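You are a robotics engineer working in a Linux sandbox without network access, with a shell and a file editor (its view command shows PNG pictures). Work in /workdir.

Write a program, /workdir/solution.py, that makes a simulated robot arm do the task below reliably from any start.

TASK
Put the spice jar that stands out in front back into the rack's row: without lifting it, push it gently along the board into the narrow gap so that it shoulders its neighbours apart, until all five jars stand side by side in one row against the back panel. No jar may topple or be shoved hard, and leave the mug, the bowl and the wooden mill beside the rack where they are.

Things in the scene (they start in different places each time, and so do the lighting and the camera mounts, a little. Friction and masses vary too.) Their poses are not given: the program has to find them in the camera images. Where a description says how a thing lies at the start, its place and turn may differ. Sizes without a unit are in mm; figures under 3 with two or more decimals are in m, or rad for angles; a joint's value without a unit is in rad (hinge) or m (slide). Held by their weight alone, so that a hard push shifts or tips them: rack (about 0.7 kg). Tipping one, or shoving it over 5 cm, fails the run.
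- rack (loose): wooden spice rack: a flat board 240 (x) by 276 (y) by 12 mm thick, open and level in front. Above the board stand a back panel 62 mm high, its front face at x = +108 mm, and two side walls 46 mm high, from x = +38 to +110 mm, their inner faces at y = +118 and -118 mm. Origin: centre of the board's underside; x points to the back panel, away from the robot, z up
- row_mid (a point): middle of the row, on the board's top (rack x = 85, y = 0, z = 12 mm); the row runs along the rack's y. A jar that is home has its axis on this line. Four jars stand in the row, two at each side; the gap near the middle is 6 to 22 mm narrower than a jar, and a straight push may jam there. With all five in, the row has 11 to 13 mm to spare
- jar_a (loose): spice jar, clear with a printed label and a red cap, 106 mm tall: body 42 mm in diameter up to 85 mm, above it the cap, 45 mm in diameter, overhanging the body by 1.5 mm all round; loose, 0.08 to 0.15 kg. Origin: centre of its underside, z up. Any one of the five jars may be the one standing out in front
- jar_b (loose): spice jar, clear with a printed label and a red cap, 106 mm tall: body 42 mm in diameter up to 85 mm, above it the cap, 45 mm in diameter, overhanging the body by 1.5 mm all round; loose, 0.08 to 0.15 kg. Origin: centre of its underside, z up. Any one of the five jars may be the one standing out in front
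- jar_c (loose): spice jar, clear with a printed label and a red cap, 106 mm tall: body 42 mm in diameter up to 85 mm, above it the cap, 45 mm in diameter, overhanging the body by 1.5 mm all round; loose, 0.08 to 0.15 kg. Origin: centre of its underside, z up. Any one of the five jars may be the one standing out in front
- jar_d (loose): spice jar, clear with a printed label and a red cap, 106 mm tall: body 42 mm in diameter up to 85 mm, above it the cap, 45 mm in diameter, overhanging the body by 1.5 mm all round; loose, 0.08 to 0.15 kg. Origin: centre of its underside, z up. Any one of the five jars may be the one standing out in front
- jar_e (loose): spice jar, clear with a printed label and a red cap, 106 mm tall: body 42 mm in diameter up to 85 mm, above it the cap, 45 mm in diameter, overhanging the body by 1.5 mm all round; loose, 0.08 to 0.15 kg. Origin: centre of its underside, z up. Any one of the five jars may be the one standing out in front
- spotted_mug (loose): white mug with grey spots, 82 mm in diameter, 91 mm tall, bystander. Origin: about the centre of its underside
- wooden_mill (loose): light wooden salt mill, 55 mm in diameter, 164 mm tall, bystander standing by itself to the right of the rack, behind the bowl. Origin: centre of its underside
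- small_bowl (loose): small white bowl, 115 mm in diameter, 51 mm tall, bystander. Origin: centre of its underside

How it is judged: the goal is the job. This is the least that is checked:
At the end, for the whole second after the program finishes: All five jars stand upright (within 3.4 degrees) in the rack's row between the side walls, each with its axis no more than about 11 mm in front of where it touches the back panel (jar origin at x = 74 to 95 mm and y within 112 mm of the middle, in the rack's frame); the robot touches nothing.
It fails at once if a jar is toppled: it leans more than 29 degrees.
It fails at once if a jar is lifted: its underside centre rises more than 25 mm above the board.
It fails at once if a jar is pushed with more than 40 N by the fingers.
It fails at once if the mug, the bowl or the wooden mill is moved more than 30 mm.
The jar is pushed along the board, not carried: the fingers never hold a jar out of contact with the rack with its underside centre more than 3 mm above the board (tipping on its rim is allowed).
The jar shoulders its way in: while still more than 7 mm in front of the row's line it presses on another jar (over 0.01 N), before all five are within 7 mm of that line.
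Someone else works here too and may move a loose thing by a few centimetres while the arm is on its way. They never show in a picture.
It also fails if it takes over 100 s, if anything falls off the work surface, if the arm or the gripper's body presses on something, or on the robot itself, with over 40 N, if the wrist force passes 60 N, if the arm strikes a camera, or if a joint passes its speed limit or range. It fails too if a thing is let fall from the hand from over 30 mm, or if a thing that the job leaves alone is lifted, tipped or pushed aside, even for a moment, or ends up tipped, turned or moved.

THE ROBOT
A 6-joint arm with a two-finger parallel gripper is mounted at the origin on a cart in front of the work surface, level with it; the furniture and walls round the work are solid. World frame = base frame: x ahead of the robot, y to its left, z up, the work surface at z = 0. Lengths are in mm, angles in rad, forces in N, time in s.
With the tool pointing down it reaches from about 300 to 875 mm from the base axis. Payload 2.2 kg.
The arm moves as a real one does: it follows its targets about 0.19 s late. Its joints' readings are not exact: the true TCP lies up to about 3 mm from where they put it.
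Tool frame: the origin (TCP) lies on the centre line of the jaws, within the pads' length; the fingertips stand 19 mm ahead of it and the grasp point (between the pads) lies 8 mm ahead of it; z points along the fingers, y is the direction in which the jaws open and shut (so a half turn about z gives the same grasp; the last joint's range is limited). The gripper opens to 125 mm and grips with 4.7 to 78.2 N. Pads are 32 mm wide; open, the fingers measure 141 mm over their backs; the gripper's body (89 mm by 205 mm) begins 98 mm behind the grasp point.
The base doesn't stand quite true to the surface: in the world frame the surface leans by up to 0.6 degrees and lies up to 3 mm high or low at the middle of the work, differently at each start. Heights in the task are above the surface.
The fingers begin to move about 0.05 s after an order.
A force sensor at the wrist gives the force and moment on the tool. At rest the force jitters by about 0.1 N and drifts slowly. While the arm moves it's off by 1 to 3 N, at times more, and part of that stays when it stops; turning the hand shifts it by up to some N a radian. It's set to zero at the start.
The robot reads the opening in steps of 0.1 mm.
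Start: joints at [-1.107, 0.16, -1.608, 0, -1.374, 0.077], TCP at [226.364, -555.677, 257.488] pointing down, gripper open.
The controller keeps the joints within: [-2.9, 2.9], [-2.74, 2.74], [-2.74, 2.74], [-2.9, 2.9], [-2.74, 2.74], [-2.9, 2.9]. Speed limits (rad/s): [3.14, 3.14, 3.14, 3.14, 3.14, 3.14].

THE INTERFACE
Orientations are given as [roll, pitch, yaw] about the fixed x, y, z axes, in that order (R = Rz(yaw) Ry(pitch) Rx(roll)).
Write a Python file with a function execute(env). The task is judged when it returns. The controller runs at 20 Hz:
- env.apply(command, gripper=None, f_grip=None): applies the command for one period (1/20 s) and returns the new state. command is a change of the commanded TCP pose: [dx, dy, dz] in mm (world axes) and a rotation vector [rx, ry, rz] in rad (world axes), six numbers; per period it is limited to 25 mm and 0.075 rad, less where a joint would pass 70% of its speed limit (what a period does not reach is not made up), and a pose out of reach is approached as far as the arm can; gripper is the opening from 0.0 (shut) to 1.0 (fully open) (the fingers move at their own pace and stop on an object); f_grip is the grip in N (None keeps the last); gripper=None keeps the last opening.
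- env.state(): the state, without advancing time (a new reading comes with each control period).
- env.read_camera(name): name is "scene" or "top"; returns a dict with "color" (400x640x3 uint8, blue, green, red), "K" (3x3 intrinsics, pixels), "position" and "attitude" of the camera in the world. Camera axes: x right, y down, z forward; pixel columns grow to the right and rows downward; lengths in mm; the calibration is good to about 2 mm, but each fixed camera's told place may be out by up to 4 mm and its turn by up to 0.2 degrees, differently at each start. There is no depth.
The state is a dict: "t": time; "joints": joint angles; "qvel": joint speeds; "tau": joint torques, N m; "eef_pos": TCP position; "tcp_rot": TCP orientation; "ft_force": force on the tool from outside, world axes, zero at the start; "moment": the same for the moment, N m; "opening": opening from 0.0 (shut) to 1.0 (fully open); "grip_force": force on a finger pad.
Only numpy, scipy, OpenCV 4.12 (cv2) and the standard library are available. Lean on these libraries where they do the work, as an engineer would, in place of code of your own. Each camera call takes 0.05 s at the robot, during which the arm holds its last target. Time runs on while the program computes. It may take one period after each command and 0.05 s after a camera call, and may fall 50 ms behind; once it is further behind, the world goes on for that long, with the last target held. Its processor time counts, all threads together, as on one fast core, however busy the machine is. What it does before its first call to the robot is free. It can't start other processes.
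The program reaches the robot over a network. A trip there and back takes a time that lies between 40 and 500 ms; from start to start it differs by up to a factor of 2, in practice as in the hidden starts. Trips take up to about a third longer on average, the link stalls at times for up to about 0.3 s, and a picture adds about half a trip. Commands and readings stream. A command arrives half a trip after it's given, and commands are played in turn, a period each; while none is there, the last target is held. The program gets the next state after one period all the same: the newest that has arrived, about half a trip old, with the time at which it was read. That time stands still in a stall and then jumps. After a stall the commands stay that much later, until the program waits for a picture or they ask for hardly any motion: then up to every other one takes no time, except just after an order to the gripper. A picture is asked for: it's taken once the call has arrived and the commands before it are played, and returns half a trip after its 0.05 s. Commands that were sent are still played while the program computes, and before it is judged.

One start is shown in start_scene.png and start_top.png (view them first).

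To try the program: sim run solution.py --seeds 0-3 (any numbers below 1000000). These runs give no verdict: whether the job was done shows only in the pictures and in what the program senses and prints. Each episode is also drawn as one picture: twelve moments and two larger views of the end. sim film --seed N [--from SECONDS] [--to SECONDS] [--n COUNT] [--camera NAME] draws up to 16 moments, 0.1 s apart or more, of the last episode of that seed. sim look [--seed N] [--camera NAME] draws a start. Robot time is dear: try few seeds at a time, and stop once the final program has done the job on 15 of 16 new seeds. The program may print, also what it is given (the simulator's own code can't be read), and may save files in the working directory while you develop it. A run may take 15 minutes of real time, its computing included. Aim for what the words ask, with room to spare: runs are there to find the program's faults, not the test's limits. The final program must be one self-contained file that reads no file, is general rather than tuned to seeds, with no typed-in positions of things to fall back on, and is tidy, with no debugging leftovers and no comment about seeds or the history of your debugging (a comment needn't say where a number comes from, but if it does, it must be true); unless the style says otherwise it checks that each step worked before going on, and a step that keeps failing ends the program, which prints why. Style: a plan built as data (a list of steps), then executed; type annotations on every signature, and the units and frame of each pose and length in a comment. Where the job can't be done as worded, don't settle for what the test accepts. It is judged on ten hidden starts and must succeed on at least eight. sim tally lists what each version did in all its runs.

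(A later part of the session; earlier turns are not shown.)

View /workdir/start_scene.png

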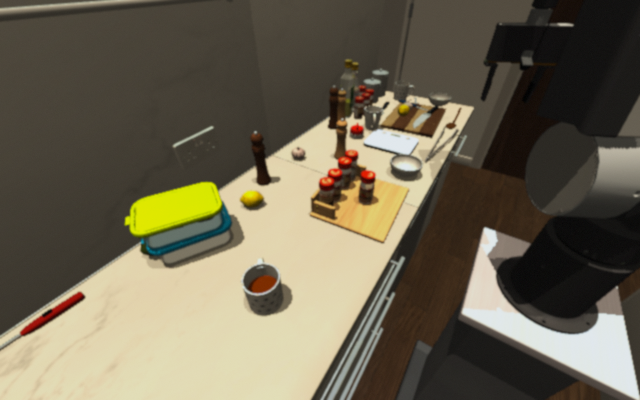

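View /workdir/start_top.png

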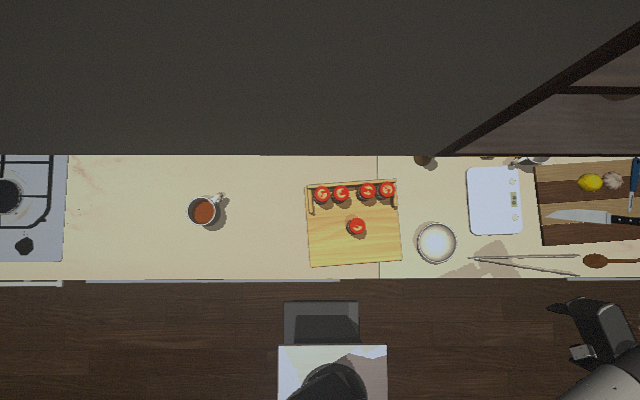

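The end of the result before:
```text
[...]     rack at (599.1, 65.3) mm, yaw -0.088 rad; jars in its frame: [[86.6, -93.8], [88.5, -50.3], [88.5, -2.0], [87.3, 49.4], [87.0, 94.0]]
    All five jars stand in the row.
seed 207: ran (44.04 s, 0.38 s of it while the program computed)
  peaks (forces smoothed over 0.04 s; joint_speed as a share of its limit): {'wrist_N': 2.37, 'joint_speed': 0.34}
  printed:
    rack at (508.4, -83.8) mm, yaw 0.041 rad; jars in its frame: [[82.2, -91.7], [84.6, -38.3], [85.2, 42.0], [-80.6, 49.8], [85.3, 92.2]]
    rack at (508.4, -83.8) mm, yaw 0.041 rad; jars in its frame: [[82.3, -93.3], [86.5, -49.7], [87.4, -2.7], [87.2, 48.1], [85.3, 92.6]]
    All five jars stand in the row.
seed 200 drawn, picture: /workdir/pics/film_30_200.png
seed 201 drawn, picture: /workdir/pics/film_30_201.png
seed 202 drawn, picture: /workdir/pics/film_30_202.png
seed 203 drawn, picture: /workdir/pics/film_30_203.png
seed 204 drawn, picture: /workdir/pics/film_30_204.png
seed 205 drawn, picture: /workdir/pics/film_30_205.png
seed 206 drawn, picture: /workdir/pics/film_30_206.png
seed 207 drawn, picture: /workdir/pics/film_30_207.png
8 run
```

```bash
cd /workdir; sim run solution.py --seeds 208-215 | grep -v ': done'; python3 - <<'E'
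import cv2,glob,numpy as np
ims=[]
for s in range(200,216):
    im=cv2.imread(sorted(glob.glob(f'pics/film_*_{s}.png'))[-1])
    a=im[810:1050,790:1030];b=im[830:1070,170:410]
    t=np.hstack([a,b]).copy();cv2.putText(t,str(s),(4,18),0,.6,(0,255,255),2);ims.append(t)
cv2.imwrite('v0.png',np.vstack([np.hstack(ims[i:i+4]) for i in range(0,16,4)]))
E
sim tally
```

View /workdir/v0.png

```text
seed 208: ran (46.38 s, 0.4 s of it while the program computed)
  peaks (forces smoothed over 0.04 s; joint_speed as a share of its limit): {'wrist_N': 1.91, 'joint_speed': 0.41}
  printed:
    rack at (602.7, 56.3) mm, yaw 0.025 rad; jars in its frame: [[86.4, -91.4], [82.6, -41.8], [84.0, 34.9], [-68.8, 44.1], [87.4, 92.3]]
    rack at (602.6, 56.3) mm, yaw 0.025 rad; jars in its frame: [[87.0, -89.4], [87.2, -45.5], [88.0, 4.5], [87.5, 52.0], [87.1, 96.3]]
    All five jars stand in the row.
seed 209: ran (46.73 s, 0.39 s of it while the program computed)
  peaks (forces smoothed over 0.04 s; joint_speed as a share of its limit): {'wrist_N': 1.96, 'joint_speed': 0.34}
  printed:
    rack at (501.4, -51.5) mm, yaw -0.246 rad; jars in its frame: [[85.9, -94.0], [-51.2, -56.0], [82.8, -40.0], [83.1, 37.2], [83.2, 93.7]]
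    rack at (501.4, -51.6) mm, yaw -0.246 rad; jars in its frame: [[85.9, -93.9], [87.2, -45.2], [87.8, -1.0], [86.8, 47.6], [83.3, 93.3]]
    All five jars stand in the row.
seed 210: ran (50.15 s, 0.38 s of it while the program computed)
  peaks (forces smoothed over 0.04 s; joint_speed as a share of its limit): {'wrist_N': 6.48, 'joint_speed': 0.39}
  printed:
    rack at (548.0, 94.7) mm, yaw 0.059 rad; jars in its frame: [[84.9, -91.7], [85.5, -34.1], [84.7, 40.5], [-83.6, 89.1], [81.7, 93.5]]
    rack at (548.6, 94.5) mm, yaw 0.058 rad; jars in its frame: [[85.0, -91.4], [86.9, -47.9], [86.2, -0.3], [86.7, 49.1], [82.0, 93.4]]
    All five jars stand in the row.
seed 211: ran (44.43 s, 0.36 s of it while the program computed)
  peaks (forces smoothed over 0.04 s; joint_speed as a share of its limit): {'wrist_N': 2.29, 'joint_speed': 0.25}
  printed:
    rack at (541.4, -110.1) mm, yaw 0.071 rad; jars in its frame: [[84.8, -91.1], [84.1, -38.0], [-37.8, 6.3], [82.5, 38.3], [83.3, 93.4]]
    rack at (541.4, -110.1) mm, yaw 0.072 rad; jars in its frame: [[85.1, -92.5], [86.4, -49.3], [87.1, -2.4], [86.7, 49.9], [83.0, 94.1]]
    All five jars stand in the row.
seed 212: ran (47.26 s, 0.4 s of it while the program computed)
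  peaks (forces smoothed over 0.04 s; joint_speed as a share of its limit): {'wrist_N': 3.78, 'joint_speed': 0.4}
  printed:
    rack at (525.9, 12.4) mm, yaw 0.142 rad; jars in its frame: [[83.1, -92.0], [83.0, -38.4], [81.5, 39.8], [-34.5, 66.1], [81.3, 90.4]]
    rack at (525.9, 12.4) mm, yaw 0.142 rad; jars in its frame: [[82.8, -93.5], [85.5, -49.9], [85.6, -0.3], [85.5, 49.7], [80.9, 93.7]]
    All five jars stand in the row.
seed 213: ran (46.55 s, 0.42 s of it while the program computed)
  peaks (forces smoothed over 0.04 s; joint_speed as a share of its limit): {'wrist_N': 3.47, 'joint_speed': 0.31}
  printed:
    rack at (552.8, -57.3) mm, yaw -0.050 rad; jars in its frame: [[83.4, -94.4], [83.2, -40.5], [-41.3, -22.0], [83.0, 33.8], [83.4, 92.7]]
    rack at (553.2, -57.3) mm, yaw -0.050 rad; jars in its frame: [[83.4, -93.4], [86.4, -50.4], [86.6, -1.0], [86.5, 50.3], [83.2, 94.4]]
    All five jars stand in the row.
seed 214: ran (44.84 s, 0.38 s of it while the program computed)
  peaks (forces smoothed over 0.04 s; joint_speed as a share of its limit): {'wrist_N': 2.44, 'joint_speed': 0.38}
  printed:
    rack at (552.5, -80.5) mm, yaw 0.200 rad; jars in its frame: [[82.2, -94.5], [85.4, -38.8], [83.1, 38.8], [-67.7, 40.8], [83.2, 92.5]]
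    rack at (552.5, -80.5) mm, yaw 0.200 rad; jars in its frame: [[82.2, -93.4], [86.1, -51.4], [86.0, 0.0], [86.5, 50.4], [83.1, 94.2]]
    All five jars stand in the row.
seed 215: ran (42.93 s, 0.37 s of it while the program computed)
  peaks (forces smoothed over 0.04 s; joint_speed as a share of its limit): {'wrist_N': 2.56, 'joint_speed': 0.25}
  printed:
    rack at (604.1, 37.9) mm, yaw 0.174 rad; jars in its frame: [[87.6, -89.2], [76.8, -40.6], [-11.7, 3.2], [86.6, 37.1], [85.7, 90.9]]
    rack at (604.1, 37.9) mm, yaw 0.175 rad; jars in its frame: [[88.6, -90.3], [83.0, -48.3], [88.1, -2.6], [88.2, 47.4], [85.5, 91.5]]
    All five jars stand in the row.
seed 208 drawn, picture: /workdir/pics/film_38_208.png
seed 209 drawn, picture: /workdir/pics/film_38_209.png
seed 210 drawn, picture: /workdir/pics/film_38_210.png
seed 211 drawn, picture: /workdir/pics/film_38_211.png
seed 212 drawn, picture: /workdir/pics/film_38_212.png
seed 213 drawn, picture: /workdir/pics/film_38_213.png
seed 214 drawn, picture: /workdir/pics/film_38_214.png
seed 215 drawn, picture: /workdir/pics/film_38_215.png
8 run
version 1, grab.py: 4 runs, on seeds 0-3; peak wrist force 1 N, highest fall 0 mm, largest shift of a thing to be left alone 0 mm
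version 2, probe.py: 1 runs, on seeds 1; peak wrist force 2 N, highest fall 0 mm, largest shift of a thing to be left alone 0 mm
version 3, dev.py: 2 runs, on seeds 1-2; peak wrist force 2 N, highest fall 0 mm, largest shift of a thing to be left alone 0 mm
version 4, dev.py: 4 runs, on seeds 2-5; peak wrist force 6 N, highest fall 0 mm, largest shift of a thing to be left alone 0 mm
version 5, devA.py: 1 runs, on seeds 6; peak wrist force 3 N, highest fall 0 mm, largest shift of a thing to be left alone 0 mm
version 6, devB.py: 1 runs, on seeds 0; peak wrist force 2 N, highest fall 0 mm, largest shift of a thing to be left alone 0 mm
version 7, devB.py: 1 runs, on seeds 7; peak wrist force 2 N, highest fall 0 mm, largest shift of a thing to be left alone 0 mm
version 8, devB.py: 1 runs, on seeds 7; peak wrist force 2 N, highest fall 0 mm, largest shift of a thing to be left alone 0 mm
version 9, solution.py: 6 runs, on seeds 100-105; peak wrist force 4 N, highest fall 0 mm, largest shift of a thing to be left alone 0 mm
version 10, solution.py as it stands: 17 runs, on seeds 101,200-215; peak wrist force 6 N, highest fall 0 mm, largest shift of a thing to be left alone 0 mm
```

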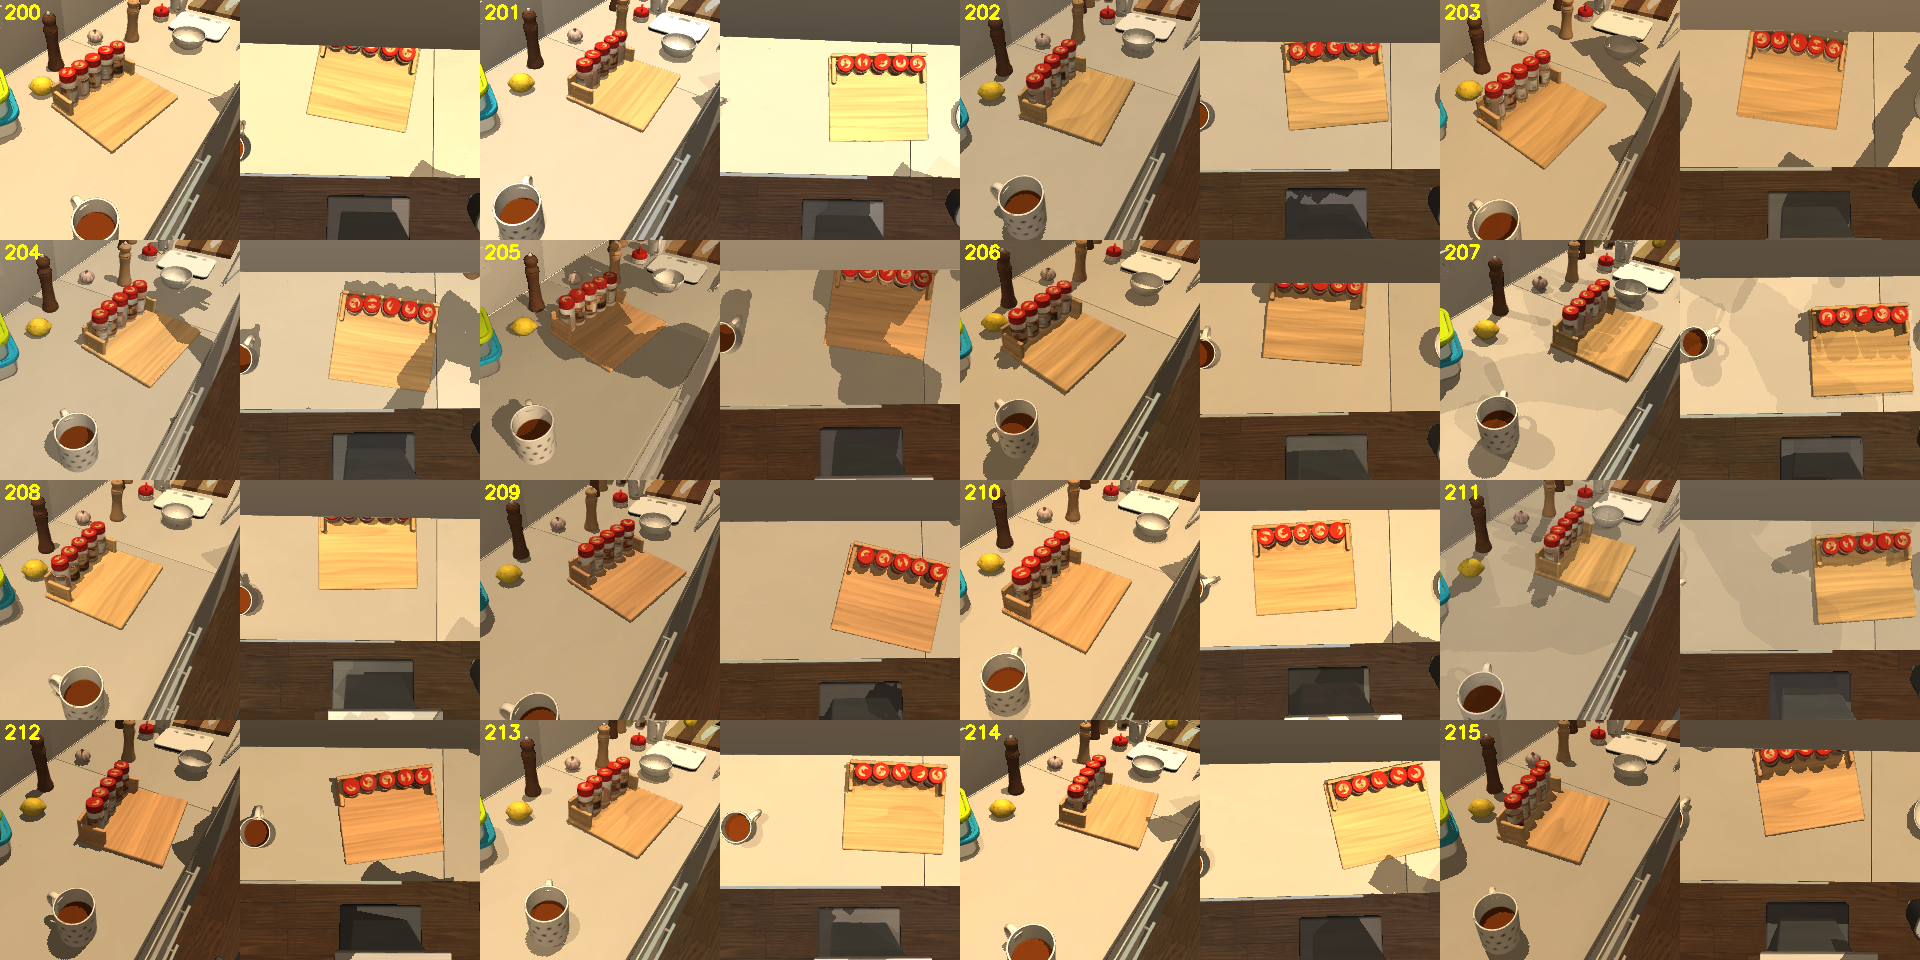

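```bash
cd /workdir; sed -n '1,/^# ----.* motion/p' solution.py; grep -nE 'open\(|pickle|seed|lambda' solution.py; rm -f dev*.py fault*.txt head.txt
```

```text
"""Push the stray spice jar back into the rack's row.

The half-open fingers serve as a fork: their tips push low on the jar, which nests between
them and is never gripped. At the gap the jar is worked to one side and then to the other, so
that it shoulders its neighbours apart without wedging, and is then seated at the back panel.

Units: mm, rad, N, s. Frames: "world" is the robot's base frame; "rack" has its origin under
the middle of the board, x towards the back panel, y along the row to the left, z up.
"""
from dataclasses import dataclass
from itertools import product
from typing import Any, Callable, NamedTuple, Sequence

import cv2
import numpy as np
from scipy import ndimage
from scipy.optimize import least_squares
from scipy.spatial.transform import Rotation
from scipy.special import expit

Array = np.ndarray

# Rack, mm, rack frame.
BOARD_HALF_X, BOARD_HALF_Y, BOARD_TOP = 120.0, 138.0, 12.0
WALL_FRONT_X, WALL_Y = 38.0, 118.0
ROW_X = 85.0
# Jar, mm; heights are above the work surface, with the jar on the board.
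JARS = 5
BODY_R, CAP_R, LOGO_R = 21.0, 22.5, 15.0
CAP_BOTTOM, CAP_TOP = BOARD_TOP + 85.0, BOARD_TOP + 106.0

# Gripper, mm, tool frame.
MAX_OPENING = 125.0
TIP_CORNER = np.array([15.0, 0.0, 19.0])  # midway between the fingertips' leading corners
ARM_BOXES = (((-22, 22), (-32, 32), (-90, 20)),        # x, y, z ranges round the fingers,
             ((-60, 45), (-105, 105), (-205, -85)),    # the gripper's body,
             ((-50, 50), (-50, 50), (-320, -205)),     # the flange
             ((-110, 70), (-130, 130), (-450, -320)))  # and the wrist
FORK_WIDTH = 28.0                         # opening for pushing the stray jar
NARROW_WIDTH = 16.0                       # opening for nudging a jar that has its place
FINGER_THICKNESS = 8.0
FORK_LENGTH = 58.0                        # from a nested jar's axis to the fingers' rear edge
FORK_STIFF_N = 30.0                       # grip setting that holds the fingers at their opening

# Pushing.
PUSH_Z = BOARD_TOP + 21.0    # mm, world: low enough that the jar slides and does not tip
HOVER_Z = CAP_TOP + 35.0     # mm, world
STANDOFF = 30.0              # mm between fork and jar as the hand comes down
MOUTH_X = ROW_X - 46.0       # mm, rack: a jar here is just clear of the row
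SPREAD_Y = 47.5              # mm, rack: how far out each neighbour is shouldered
SEAT_X = 85.0                # mm, rack: the jar meets the panel at 87
HOME_TOLERANCE = 5.0         # mm from the row's line
MAX_HEADING = 1.0            # rad between the fork and the rack's x
SIDE_LIMIT = 160.0           # mm, rack y: the fingers stay within it, clear of mug and bowl
MOVED_TOLERANCE = 5.0        # mm by which a thing may shift before the plan is made anew
# Wrist forces, N, that end a step: in transit, while pushing, and in the gap.
FREE_LIMIT_N, PUSH_LIMIT_N, JAM_LIMIT_N = 12.0, 7.0, 3.5

PERIOD = 0.05                # s
LAST_PLAN = 68.0             # s: no new plan is begun after this
LAST_SURVEY = 88.0           # s: nor a new survey after this
MAX_ROUNDS = 6


class StepFailed(Exception):
    """A step's check did not pass; the message says why."""


def direction(angle: float) -> Array:
    """Unit vector in the plane at `angle` (rad) from x."""
    return np.array([np.cos(angle), np.sin(angle)])


class Rack(NamedTuple):
    """Pose of the rack in the world frame: x, y in mm, yaw in rad."""
    x: float
    y: float
    yaw: float
    scale: float = 1.0  # size as seen over true size; absorbs errors in the camera's height

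    def axes(self) -> Array:
        """Rows: the rack's x and y axes in the world frame."""
        return np.array([direction(self.yaw), direction(self.yaw + np.pi / 2)])

    def to_world(self, points: Array) -> Array:
        """Plane points (..., 2), mm, from the rack frame to the world frame."""
        return self.scale * np.asarray(points) @ self.axes() + (self.x, self.y)

    def to_rack(self, points: Array) -> Array:
        """Plane points (..., 2), mm, from the world frame to the rack frame."""
        return (np.asarray(points) - (self.x, self.y)) @ self.axes().T / self.scale


# ------------------------------------------------------------------------------ perception

class View:
    """One picture with its camera model, as colour ratios that shadows hardly change."""

    def __init__(self, shot: dict, state: dict) -> None:
        self.intrinsics = np.asarray(shot["K"], float)
        self.position = np.array(shot["position"], float)  # mm, world
        self.rotation = Rotation.from_euler("xyz", shot["attitude"]).as_matrix()
        blue, green, red = cv2.split(shot["color"].astype(np.float32))
        self.cap = np.clip(((red - green) / (red + 10) - 0.33) / 0.25, 0, 1)
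        self.wood = (red - blue) / (red + 10)
        # Broad dark grey areas are the wall cabinet and the arm, which hide what is behind.
        dark = (cv2.blur(red, (3, 3)) < 105) & (cv2.blur(self.wood, (3, 3)) < 0.33)
        dark = cv2.morphologyEx(dark.astype(np.uint8), cv2.MORPH_OPEN, np.ones((13, 13)))
        self.clear = 1 - cv2.dilate(dark, np.ones((5, 5))).astype(np.float32)
        # Where the hand may be in the picture, going by the robot's state.
        self.hand = np.zeros_like(red)
        tool = Rotation.from_euler("xyz", state["tcp_rot"])
        for box in ARM_BOXES:
            corners = state["eef_pos"] + tool.apply(np.array(list(product(*box)), float))
            pixels = self.project(corners[:, :2], corners[:, 2:]).round().astype(np.int32)
            cv2.fillConvexPoly(self.hand, cv2.convexHull(pixels), 1.0)

    def project(self, points: Array, z: float | Array) -> Array:
        """Pixels (..., 2) of world plane points (..., 2) at height z, all in mm."""
        spatial = np.concatenate([points, np.full_like(points[..., :1], z)], axis=-1)
        image = (spatial - self.position) @ self.rotation @ self.intrinsics.T
        return image[..., :2] / image[..., 2:]

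    def on_plane(self, pixels: Array, z: float) -> Array:
        """World points (n, 2), mm, where the rays of pixels (n, 2) reach height z (mm)."""
        rays = np.c_[pixels, np.ones(len(pixels))] @ np.linalg.inv(self.intrinsics).T
        rays = rays @ self.rotation.T
        return self.position[:2] + rays[:, :2] / rays[:, 2:] * (z - self.position[2])

    def sample(self, layer: Array, points: Array, z: float) -> Array:
        """Values of an image layer at world plane points (..., 2) at height z, all in mm."""
        pixels = self.project(points, z)
        return ndimage.map_coordinates(layer, [pixels[..., 1], pixels[..., 0]], order=1)


def plane_grid(xs: Array, ys: Array) -> Array:
    """All pairs of the coordinates, shaped (len(xs), len(ys), 2)."""
    return np.stack(np.meshgrid(xs, ys, indexing="ij"), axis=-1)


def detect_rack(top: View) -> Rack:
    """Rough rack pose: where a board's outline has wood inside its front and sides only."""
    cell, band = 4.0, 12.0  # mm
    grid = plane_grid(np.arange(240, 880, cell), np.arange(-480, 560, cell))  # mm, world
    wood = top.sample(top.wood, grid, BOARD_TOP)
    patch = cell * plane_grid(np.arange(-50, 51), np.arange(-50, 51))
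    best_contrast, best = 0.05, None
    for yaw in np.arange(-0.6, 0.61, 0.05):
        x, y = np.moveaxis(Rack(0.0, 0.0, yaw).to_rack(patch), -1, 0)
        along_side = (x > -BOARD_HALF_X) & (x < WALL_FRONT_X)
        contrasts = []
        for depth, extent in ((x + BOARD_HALF_X, np.abs(y) < BOARD_HALF_Y),
                              (BOARD_HALF_Y - y, along_side), (BOARD_HALF_Y + y, along_side)):
            inside = extent & (depth > 0) & (depth < band)
            outside = extent & (depth < 0) & (depth > -band)
            kernel = inside / inside.sum() - outside / outside.sum()
            contrasts.append(cv2.filter2D(wood, -1, kernel.astype(np.float32)))
        contrast = (np.min(contrasts, axis=0) + np.mean(contrasts, axis=0)) / 2
        peak = np.unravel_index(np.argmax(contrast), contrast.shape)
        if contrast[peak] > best_contrast:
            best_contrast, best = contrast[peak], Rack(*grid[peak], yaw)
    if best is None:
        raise StepFailed("the rack cannot be seen")
    return best


def detect_caps(top: View, scene: View, rack: Rack) -> Array:
    """Rough world positions (5, 2), mm, of the five best red rings over the board."""
    cell = 3.0  # mm
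    local = plane_grid(np.arange(-150, 151, cell), np.arange(-171, 172, cell))  # mm, rack
    grid = rack.to_world(local)
    radius = cell * np.hypot(*np.mgrid[-8:9, -8:9])
    ring = ((radius > LOGO_R) & (radius < CAP_R - 1)).astype(np.float32)

    def on_ring(view: View, layer: Array, z: float) -> Array:
        return cv2.filter2D(view.sample(layer, grid, z), -1, ring / ring.sum())

    side = (on_ring(scene, scene.cap, CAP_TOP - 2) + on_ring(scene, scene.cap, CAP_BOTTOM + 6)) / 2
    weight = 2 * on_ring(top, top.clear, CAP_TOP)
    score = (side + 2 * on_ring(top, top.cap * top.clear, CAP_TOP)) / (1 + weight)
    rank = score * (1 + 0.2 * weight)  # caps that both cameras see are placed first
    rank[np.any(np.abs(local) > (BOARD_HALF_X, BOARD_HALF_Y - 10), axis=-1)] = 0
    caps = []
    for _ in range(JARS):
        best = np.unravel_index(np.argmax(rank), rank.shape)
        if rank[best] < 0.4:
            raise StepFailed(f"only {len(caps)} of the {JARS} caps can be seen")
        caps.append(grid[best])
        rank[np.linalg.norm(grid - grid[best], axis=-1) < 1.75 * CAP_R] = 0
    return np.array(caps)


def cap_misfit(view: View, near: Array) -> Callable[[Array], Array]:
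    """Per-pixel difference between the picture and caps drawn at given world positions.

    Only the pixels around the positions `near` (n, 2; mm, world) are compared.
    """
    middle = (CAP_BOTTOM + CAP_TOP) / 2
    pixel_mm = np.linalg.norm(view.position - [*near.mean(0), middle]) / view.intrinsics[0, 0]
    region = np.zeros(view.cap.shape, np.uint8)
    for u, v in view.project(near, middle):
        cv2.circle(region, (round(u), round(v)), round(36 / pixel_mm), 1, -1)
    rows, cols = np.nonzero(region * view.clear)
    pixels = np.c_[cols, rows].astype(float)
    entry = view.on_plane(pixels, CAP_TOP)
    span = view.on_plane(pixels, CAP_BOTTOM) - entry
    span_sq = (span ** 2).sum(1) + 1e-9
    seen, softness = view.cap[rows, cols], 0.35 * pixel_mm

    def misfit(centres: Array) -> Array:
        offset = centres[:, None] - entry
        along = np.clip((offset * span).sum(2) / span_sq, 0, 1)
        ray_gap = np.linalg.norm(offset - along[..., None] * span, axis=2).min(0)
        logo_gap = np.linalg.norm(offset, axis=2).min(0)
        drawn = expit((CAP_R - ray_gap) / softness)
        return (drawn - seen) * expit((logo_gap - LOGO_R) / softness)

    return misfit


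def fit_caps(top: View, scene: View, rough: Array) -> tuple[Array, Array]:
    """Cap positions (5, 2) fitted to both pictures, and the scene camera's shift (2).

    Both are in mm, in the world frame as the top camera has it. The shift is by how much
    further on the scene camera sees the same caps.
    """
    from_top, from_scene = cap_misfit(top, rough), cap_misfit(scene, rough)

    def misfit(values: Array) -> Array:
        caps, shift = values[:-2].reshape(-1, 2), values[-2:]
        return np.r_[from_top(caps), 0.5 * from_scene(caps + shift), 0.05 * shift]

    fit = least_squares(misfit, np.r_[rough.ravel(), 0, 0], x_scale=3.0, ftol=1e-3, max_nfev=20)
    return fit.x[:-2].reshape(-1, 2), fit.x[-2:]


def track_cap(top: View, expected: Array) -> Array:
    """World position (mm) of the cap near `expected` (mm, world), from the top picture."""
    cap = expected
    for _ in range(2):
        from_top = cap_misfit(top, cap[None])

        def misfit(centre: Array) -> Array:
            return np.r_[from_top(centre[None]), 0.01 * (centre - expected)]

        cap = least_squares(misfit, cap, x_scale=3.0, ftol=1e-3, max_nfev=15).x
    ring = cap + (LOGO_R + CAP_R) / 2 * direction(np.linspace(0, 2 * np.pi, 36, False)).T
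    if top.sample(top.cap, ring, CAP_TOP).mean() < 0.5:
        raise StepFailed("the jar is not where it was expected")
    return cap


def board_outline() -> tuple[Array, Array]:
    """Points (n, 2) along the board's front and open sides and their outward normals; mm, rack."""
    sides = np.arange(-BOARD_HALF_X + 6, WALL_FRONT_X - 8, 4.0)
    front = np.arange(-BOARD_HALF_Y + 6, BOARD_HALF_Y - 5, 4.0)
    edges = np.array([(-BOARD_HALF_X, y, -1, 0) for y in front]
                     + [(x, s * BOARD_HALF_Y, 0, s) for s in (-1, 1) for x in sides])
    return edges[:, :2], edges[:, 2:]


OUTLINE, OUTWARD = board_outline()


def find_edges(top: View, rack: Rack, reach: float) -> tuple[Array, Array, Array]:
    """Search `reach` mm to either side of each outline point for where the wood ends.

    Returns the places (n, 2; mm, world), which of them are in view, and which are true edges.
    """
    starts, outward = rack.to_world(OUTLINE), OUTWARD @ rack.axes()
    lines = starts[:, None] + np.arange(-reach, reach, 0.25)[:, None] * outward[:, None]
    # Where the camera sees the board's side, the outline is its lower edge.
    lower = ((top.position[:2] - starts) * outward).sum(1) > 0
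    wood = np.where(lower[:, None], top.sample(top.wood, lines, 0.0),
                    top.sample(top.wood, lines, BOARD_TOP))
    drop = -ndimage.gaussian_filter1d(wood, 8, axis=1, order=1, mode="nearest")
    found = lines[np.arange(len(lines)), drop.argmax(1)]
    in_view = top.sample(top.hand, lines, BOARD_TOP).max(1) < 0.5
    return found, in_view, in_view & (drop.max(1) > 0.005)


def edge_gaps(rack: Rack, found: Array) -> Array:
    """How far (mm) each of the places `found` (n, 2; mm, world) lies outside the outline."""
    return ((rack.to_rack(found) - OUTLINE) * OUTWARD).sum(1)


def fit_rack(top: View, rack: Rack) -> tuple[Rack, Array]:
    """Refine a rough rack pose on the board's edges; also say which outline points were seen."""
    for reach in (16.0, 8.0):  # mm
        found, _, is_edge = find_edges(top, rack, reach)

        def misfit(pose: Array) -> Array:
            return np.r_[edge_gaps(Rack(*pose), found)[is_edge], 100.0 * (pose[3] - 1)]

        for loss in ("soft_l1", "cauchy"):
            rack = Rack(*least_squares(misfit, rack, x_scale=(1, 1, 0.01, 0.01), loss=loss).x)
    seen = is_edge & (np.abs(edge_gaps(rack, found)) < 2.0)
    if seen.mean() < 0.4:
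        raise StepFailed("what was taken for the rack does not have its outline")
    return rack, seen


# ---------------------------------------------------------------------------------- motion
```

```bash
cd /workdir; sed -i 's/^WALL_FRONT_X, WALL_Y = 38.0, 118.0/WALL_FRONT_X = 38.0/' solution.py; grep -c WALL_Y solution.py; sim run solution.py --seeds 216; sim tally | tail -2
```

```text
0
seed 216: ran (46.77 s, 0.43 s of it while the program computed)
  peaks (forces smoothed over 0.04 s; joint_speed as a share of its limit): {'wrist_N': 2.83, 'joint_speed': 0.34}
  printed:
      2.7 s  park: done
    rack at (536.8, 24.4) mm, yaw 0.052 rad; jars in its frame: [[82.6, -92.6], [84.6, -37.1], [82.1, 35.4], [-64.5, 44.2], [84.5, 94.4]]
      4.1 s  survey: done
      8.8 s  hover behind the jar: done
     12.4 s  lower the fork: done
     20.8 s  push to the gap: done
     30.6 s  shoulder in: done
     38.2 s  seat: done
     43.5 s  park: done
    rack at (537.4, 24.4) mm, yaw 0.051 rad; jars in its frame: [[82.4, -93.2], [86.1, -48.9], [86.5, -0.2], [86.3, 50.3], [84.5, 94.0]]
     45.0 s  survey: done
    All five jars stand in the row.
seed 216 drawn, picture: /workdir/pics/film_39_216.png
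1 run
version 10, solution.py: 17 runs, on seeds 101,200-215; peak wrist force 6 N, highest fall 0 mm, largest shift of a thing to be left alone 0 mm
version 11, solution.py as it stands: 1 runs, on seeds 216; peak wrist force 3 N, highest fall 0 mm, largest shift of a thing to be left alone 0 mm
```

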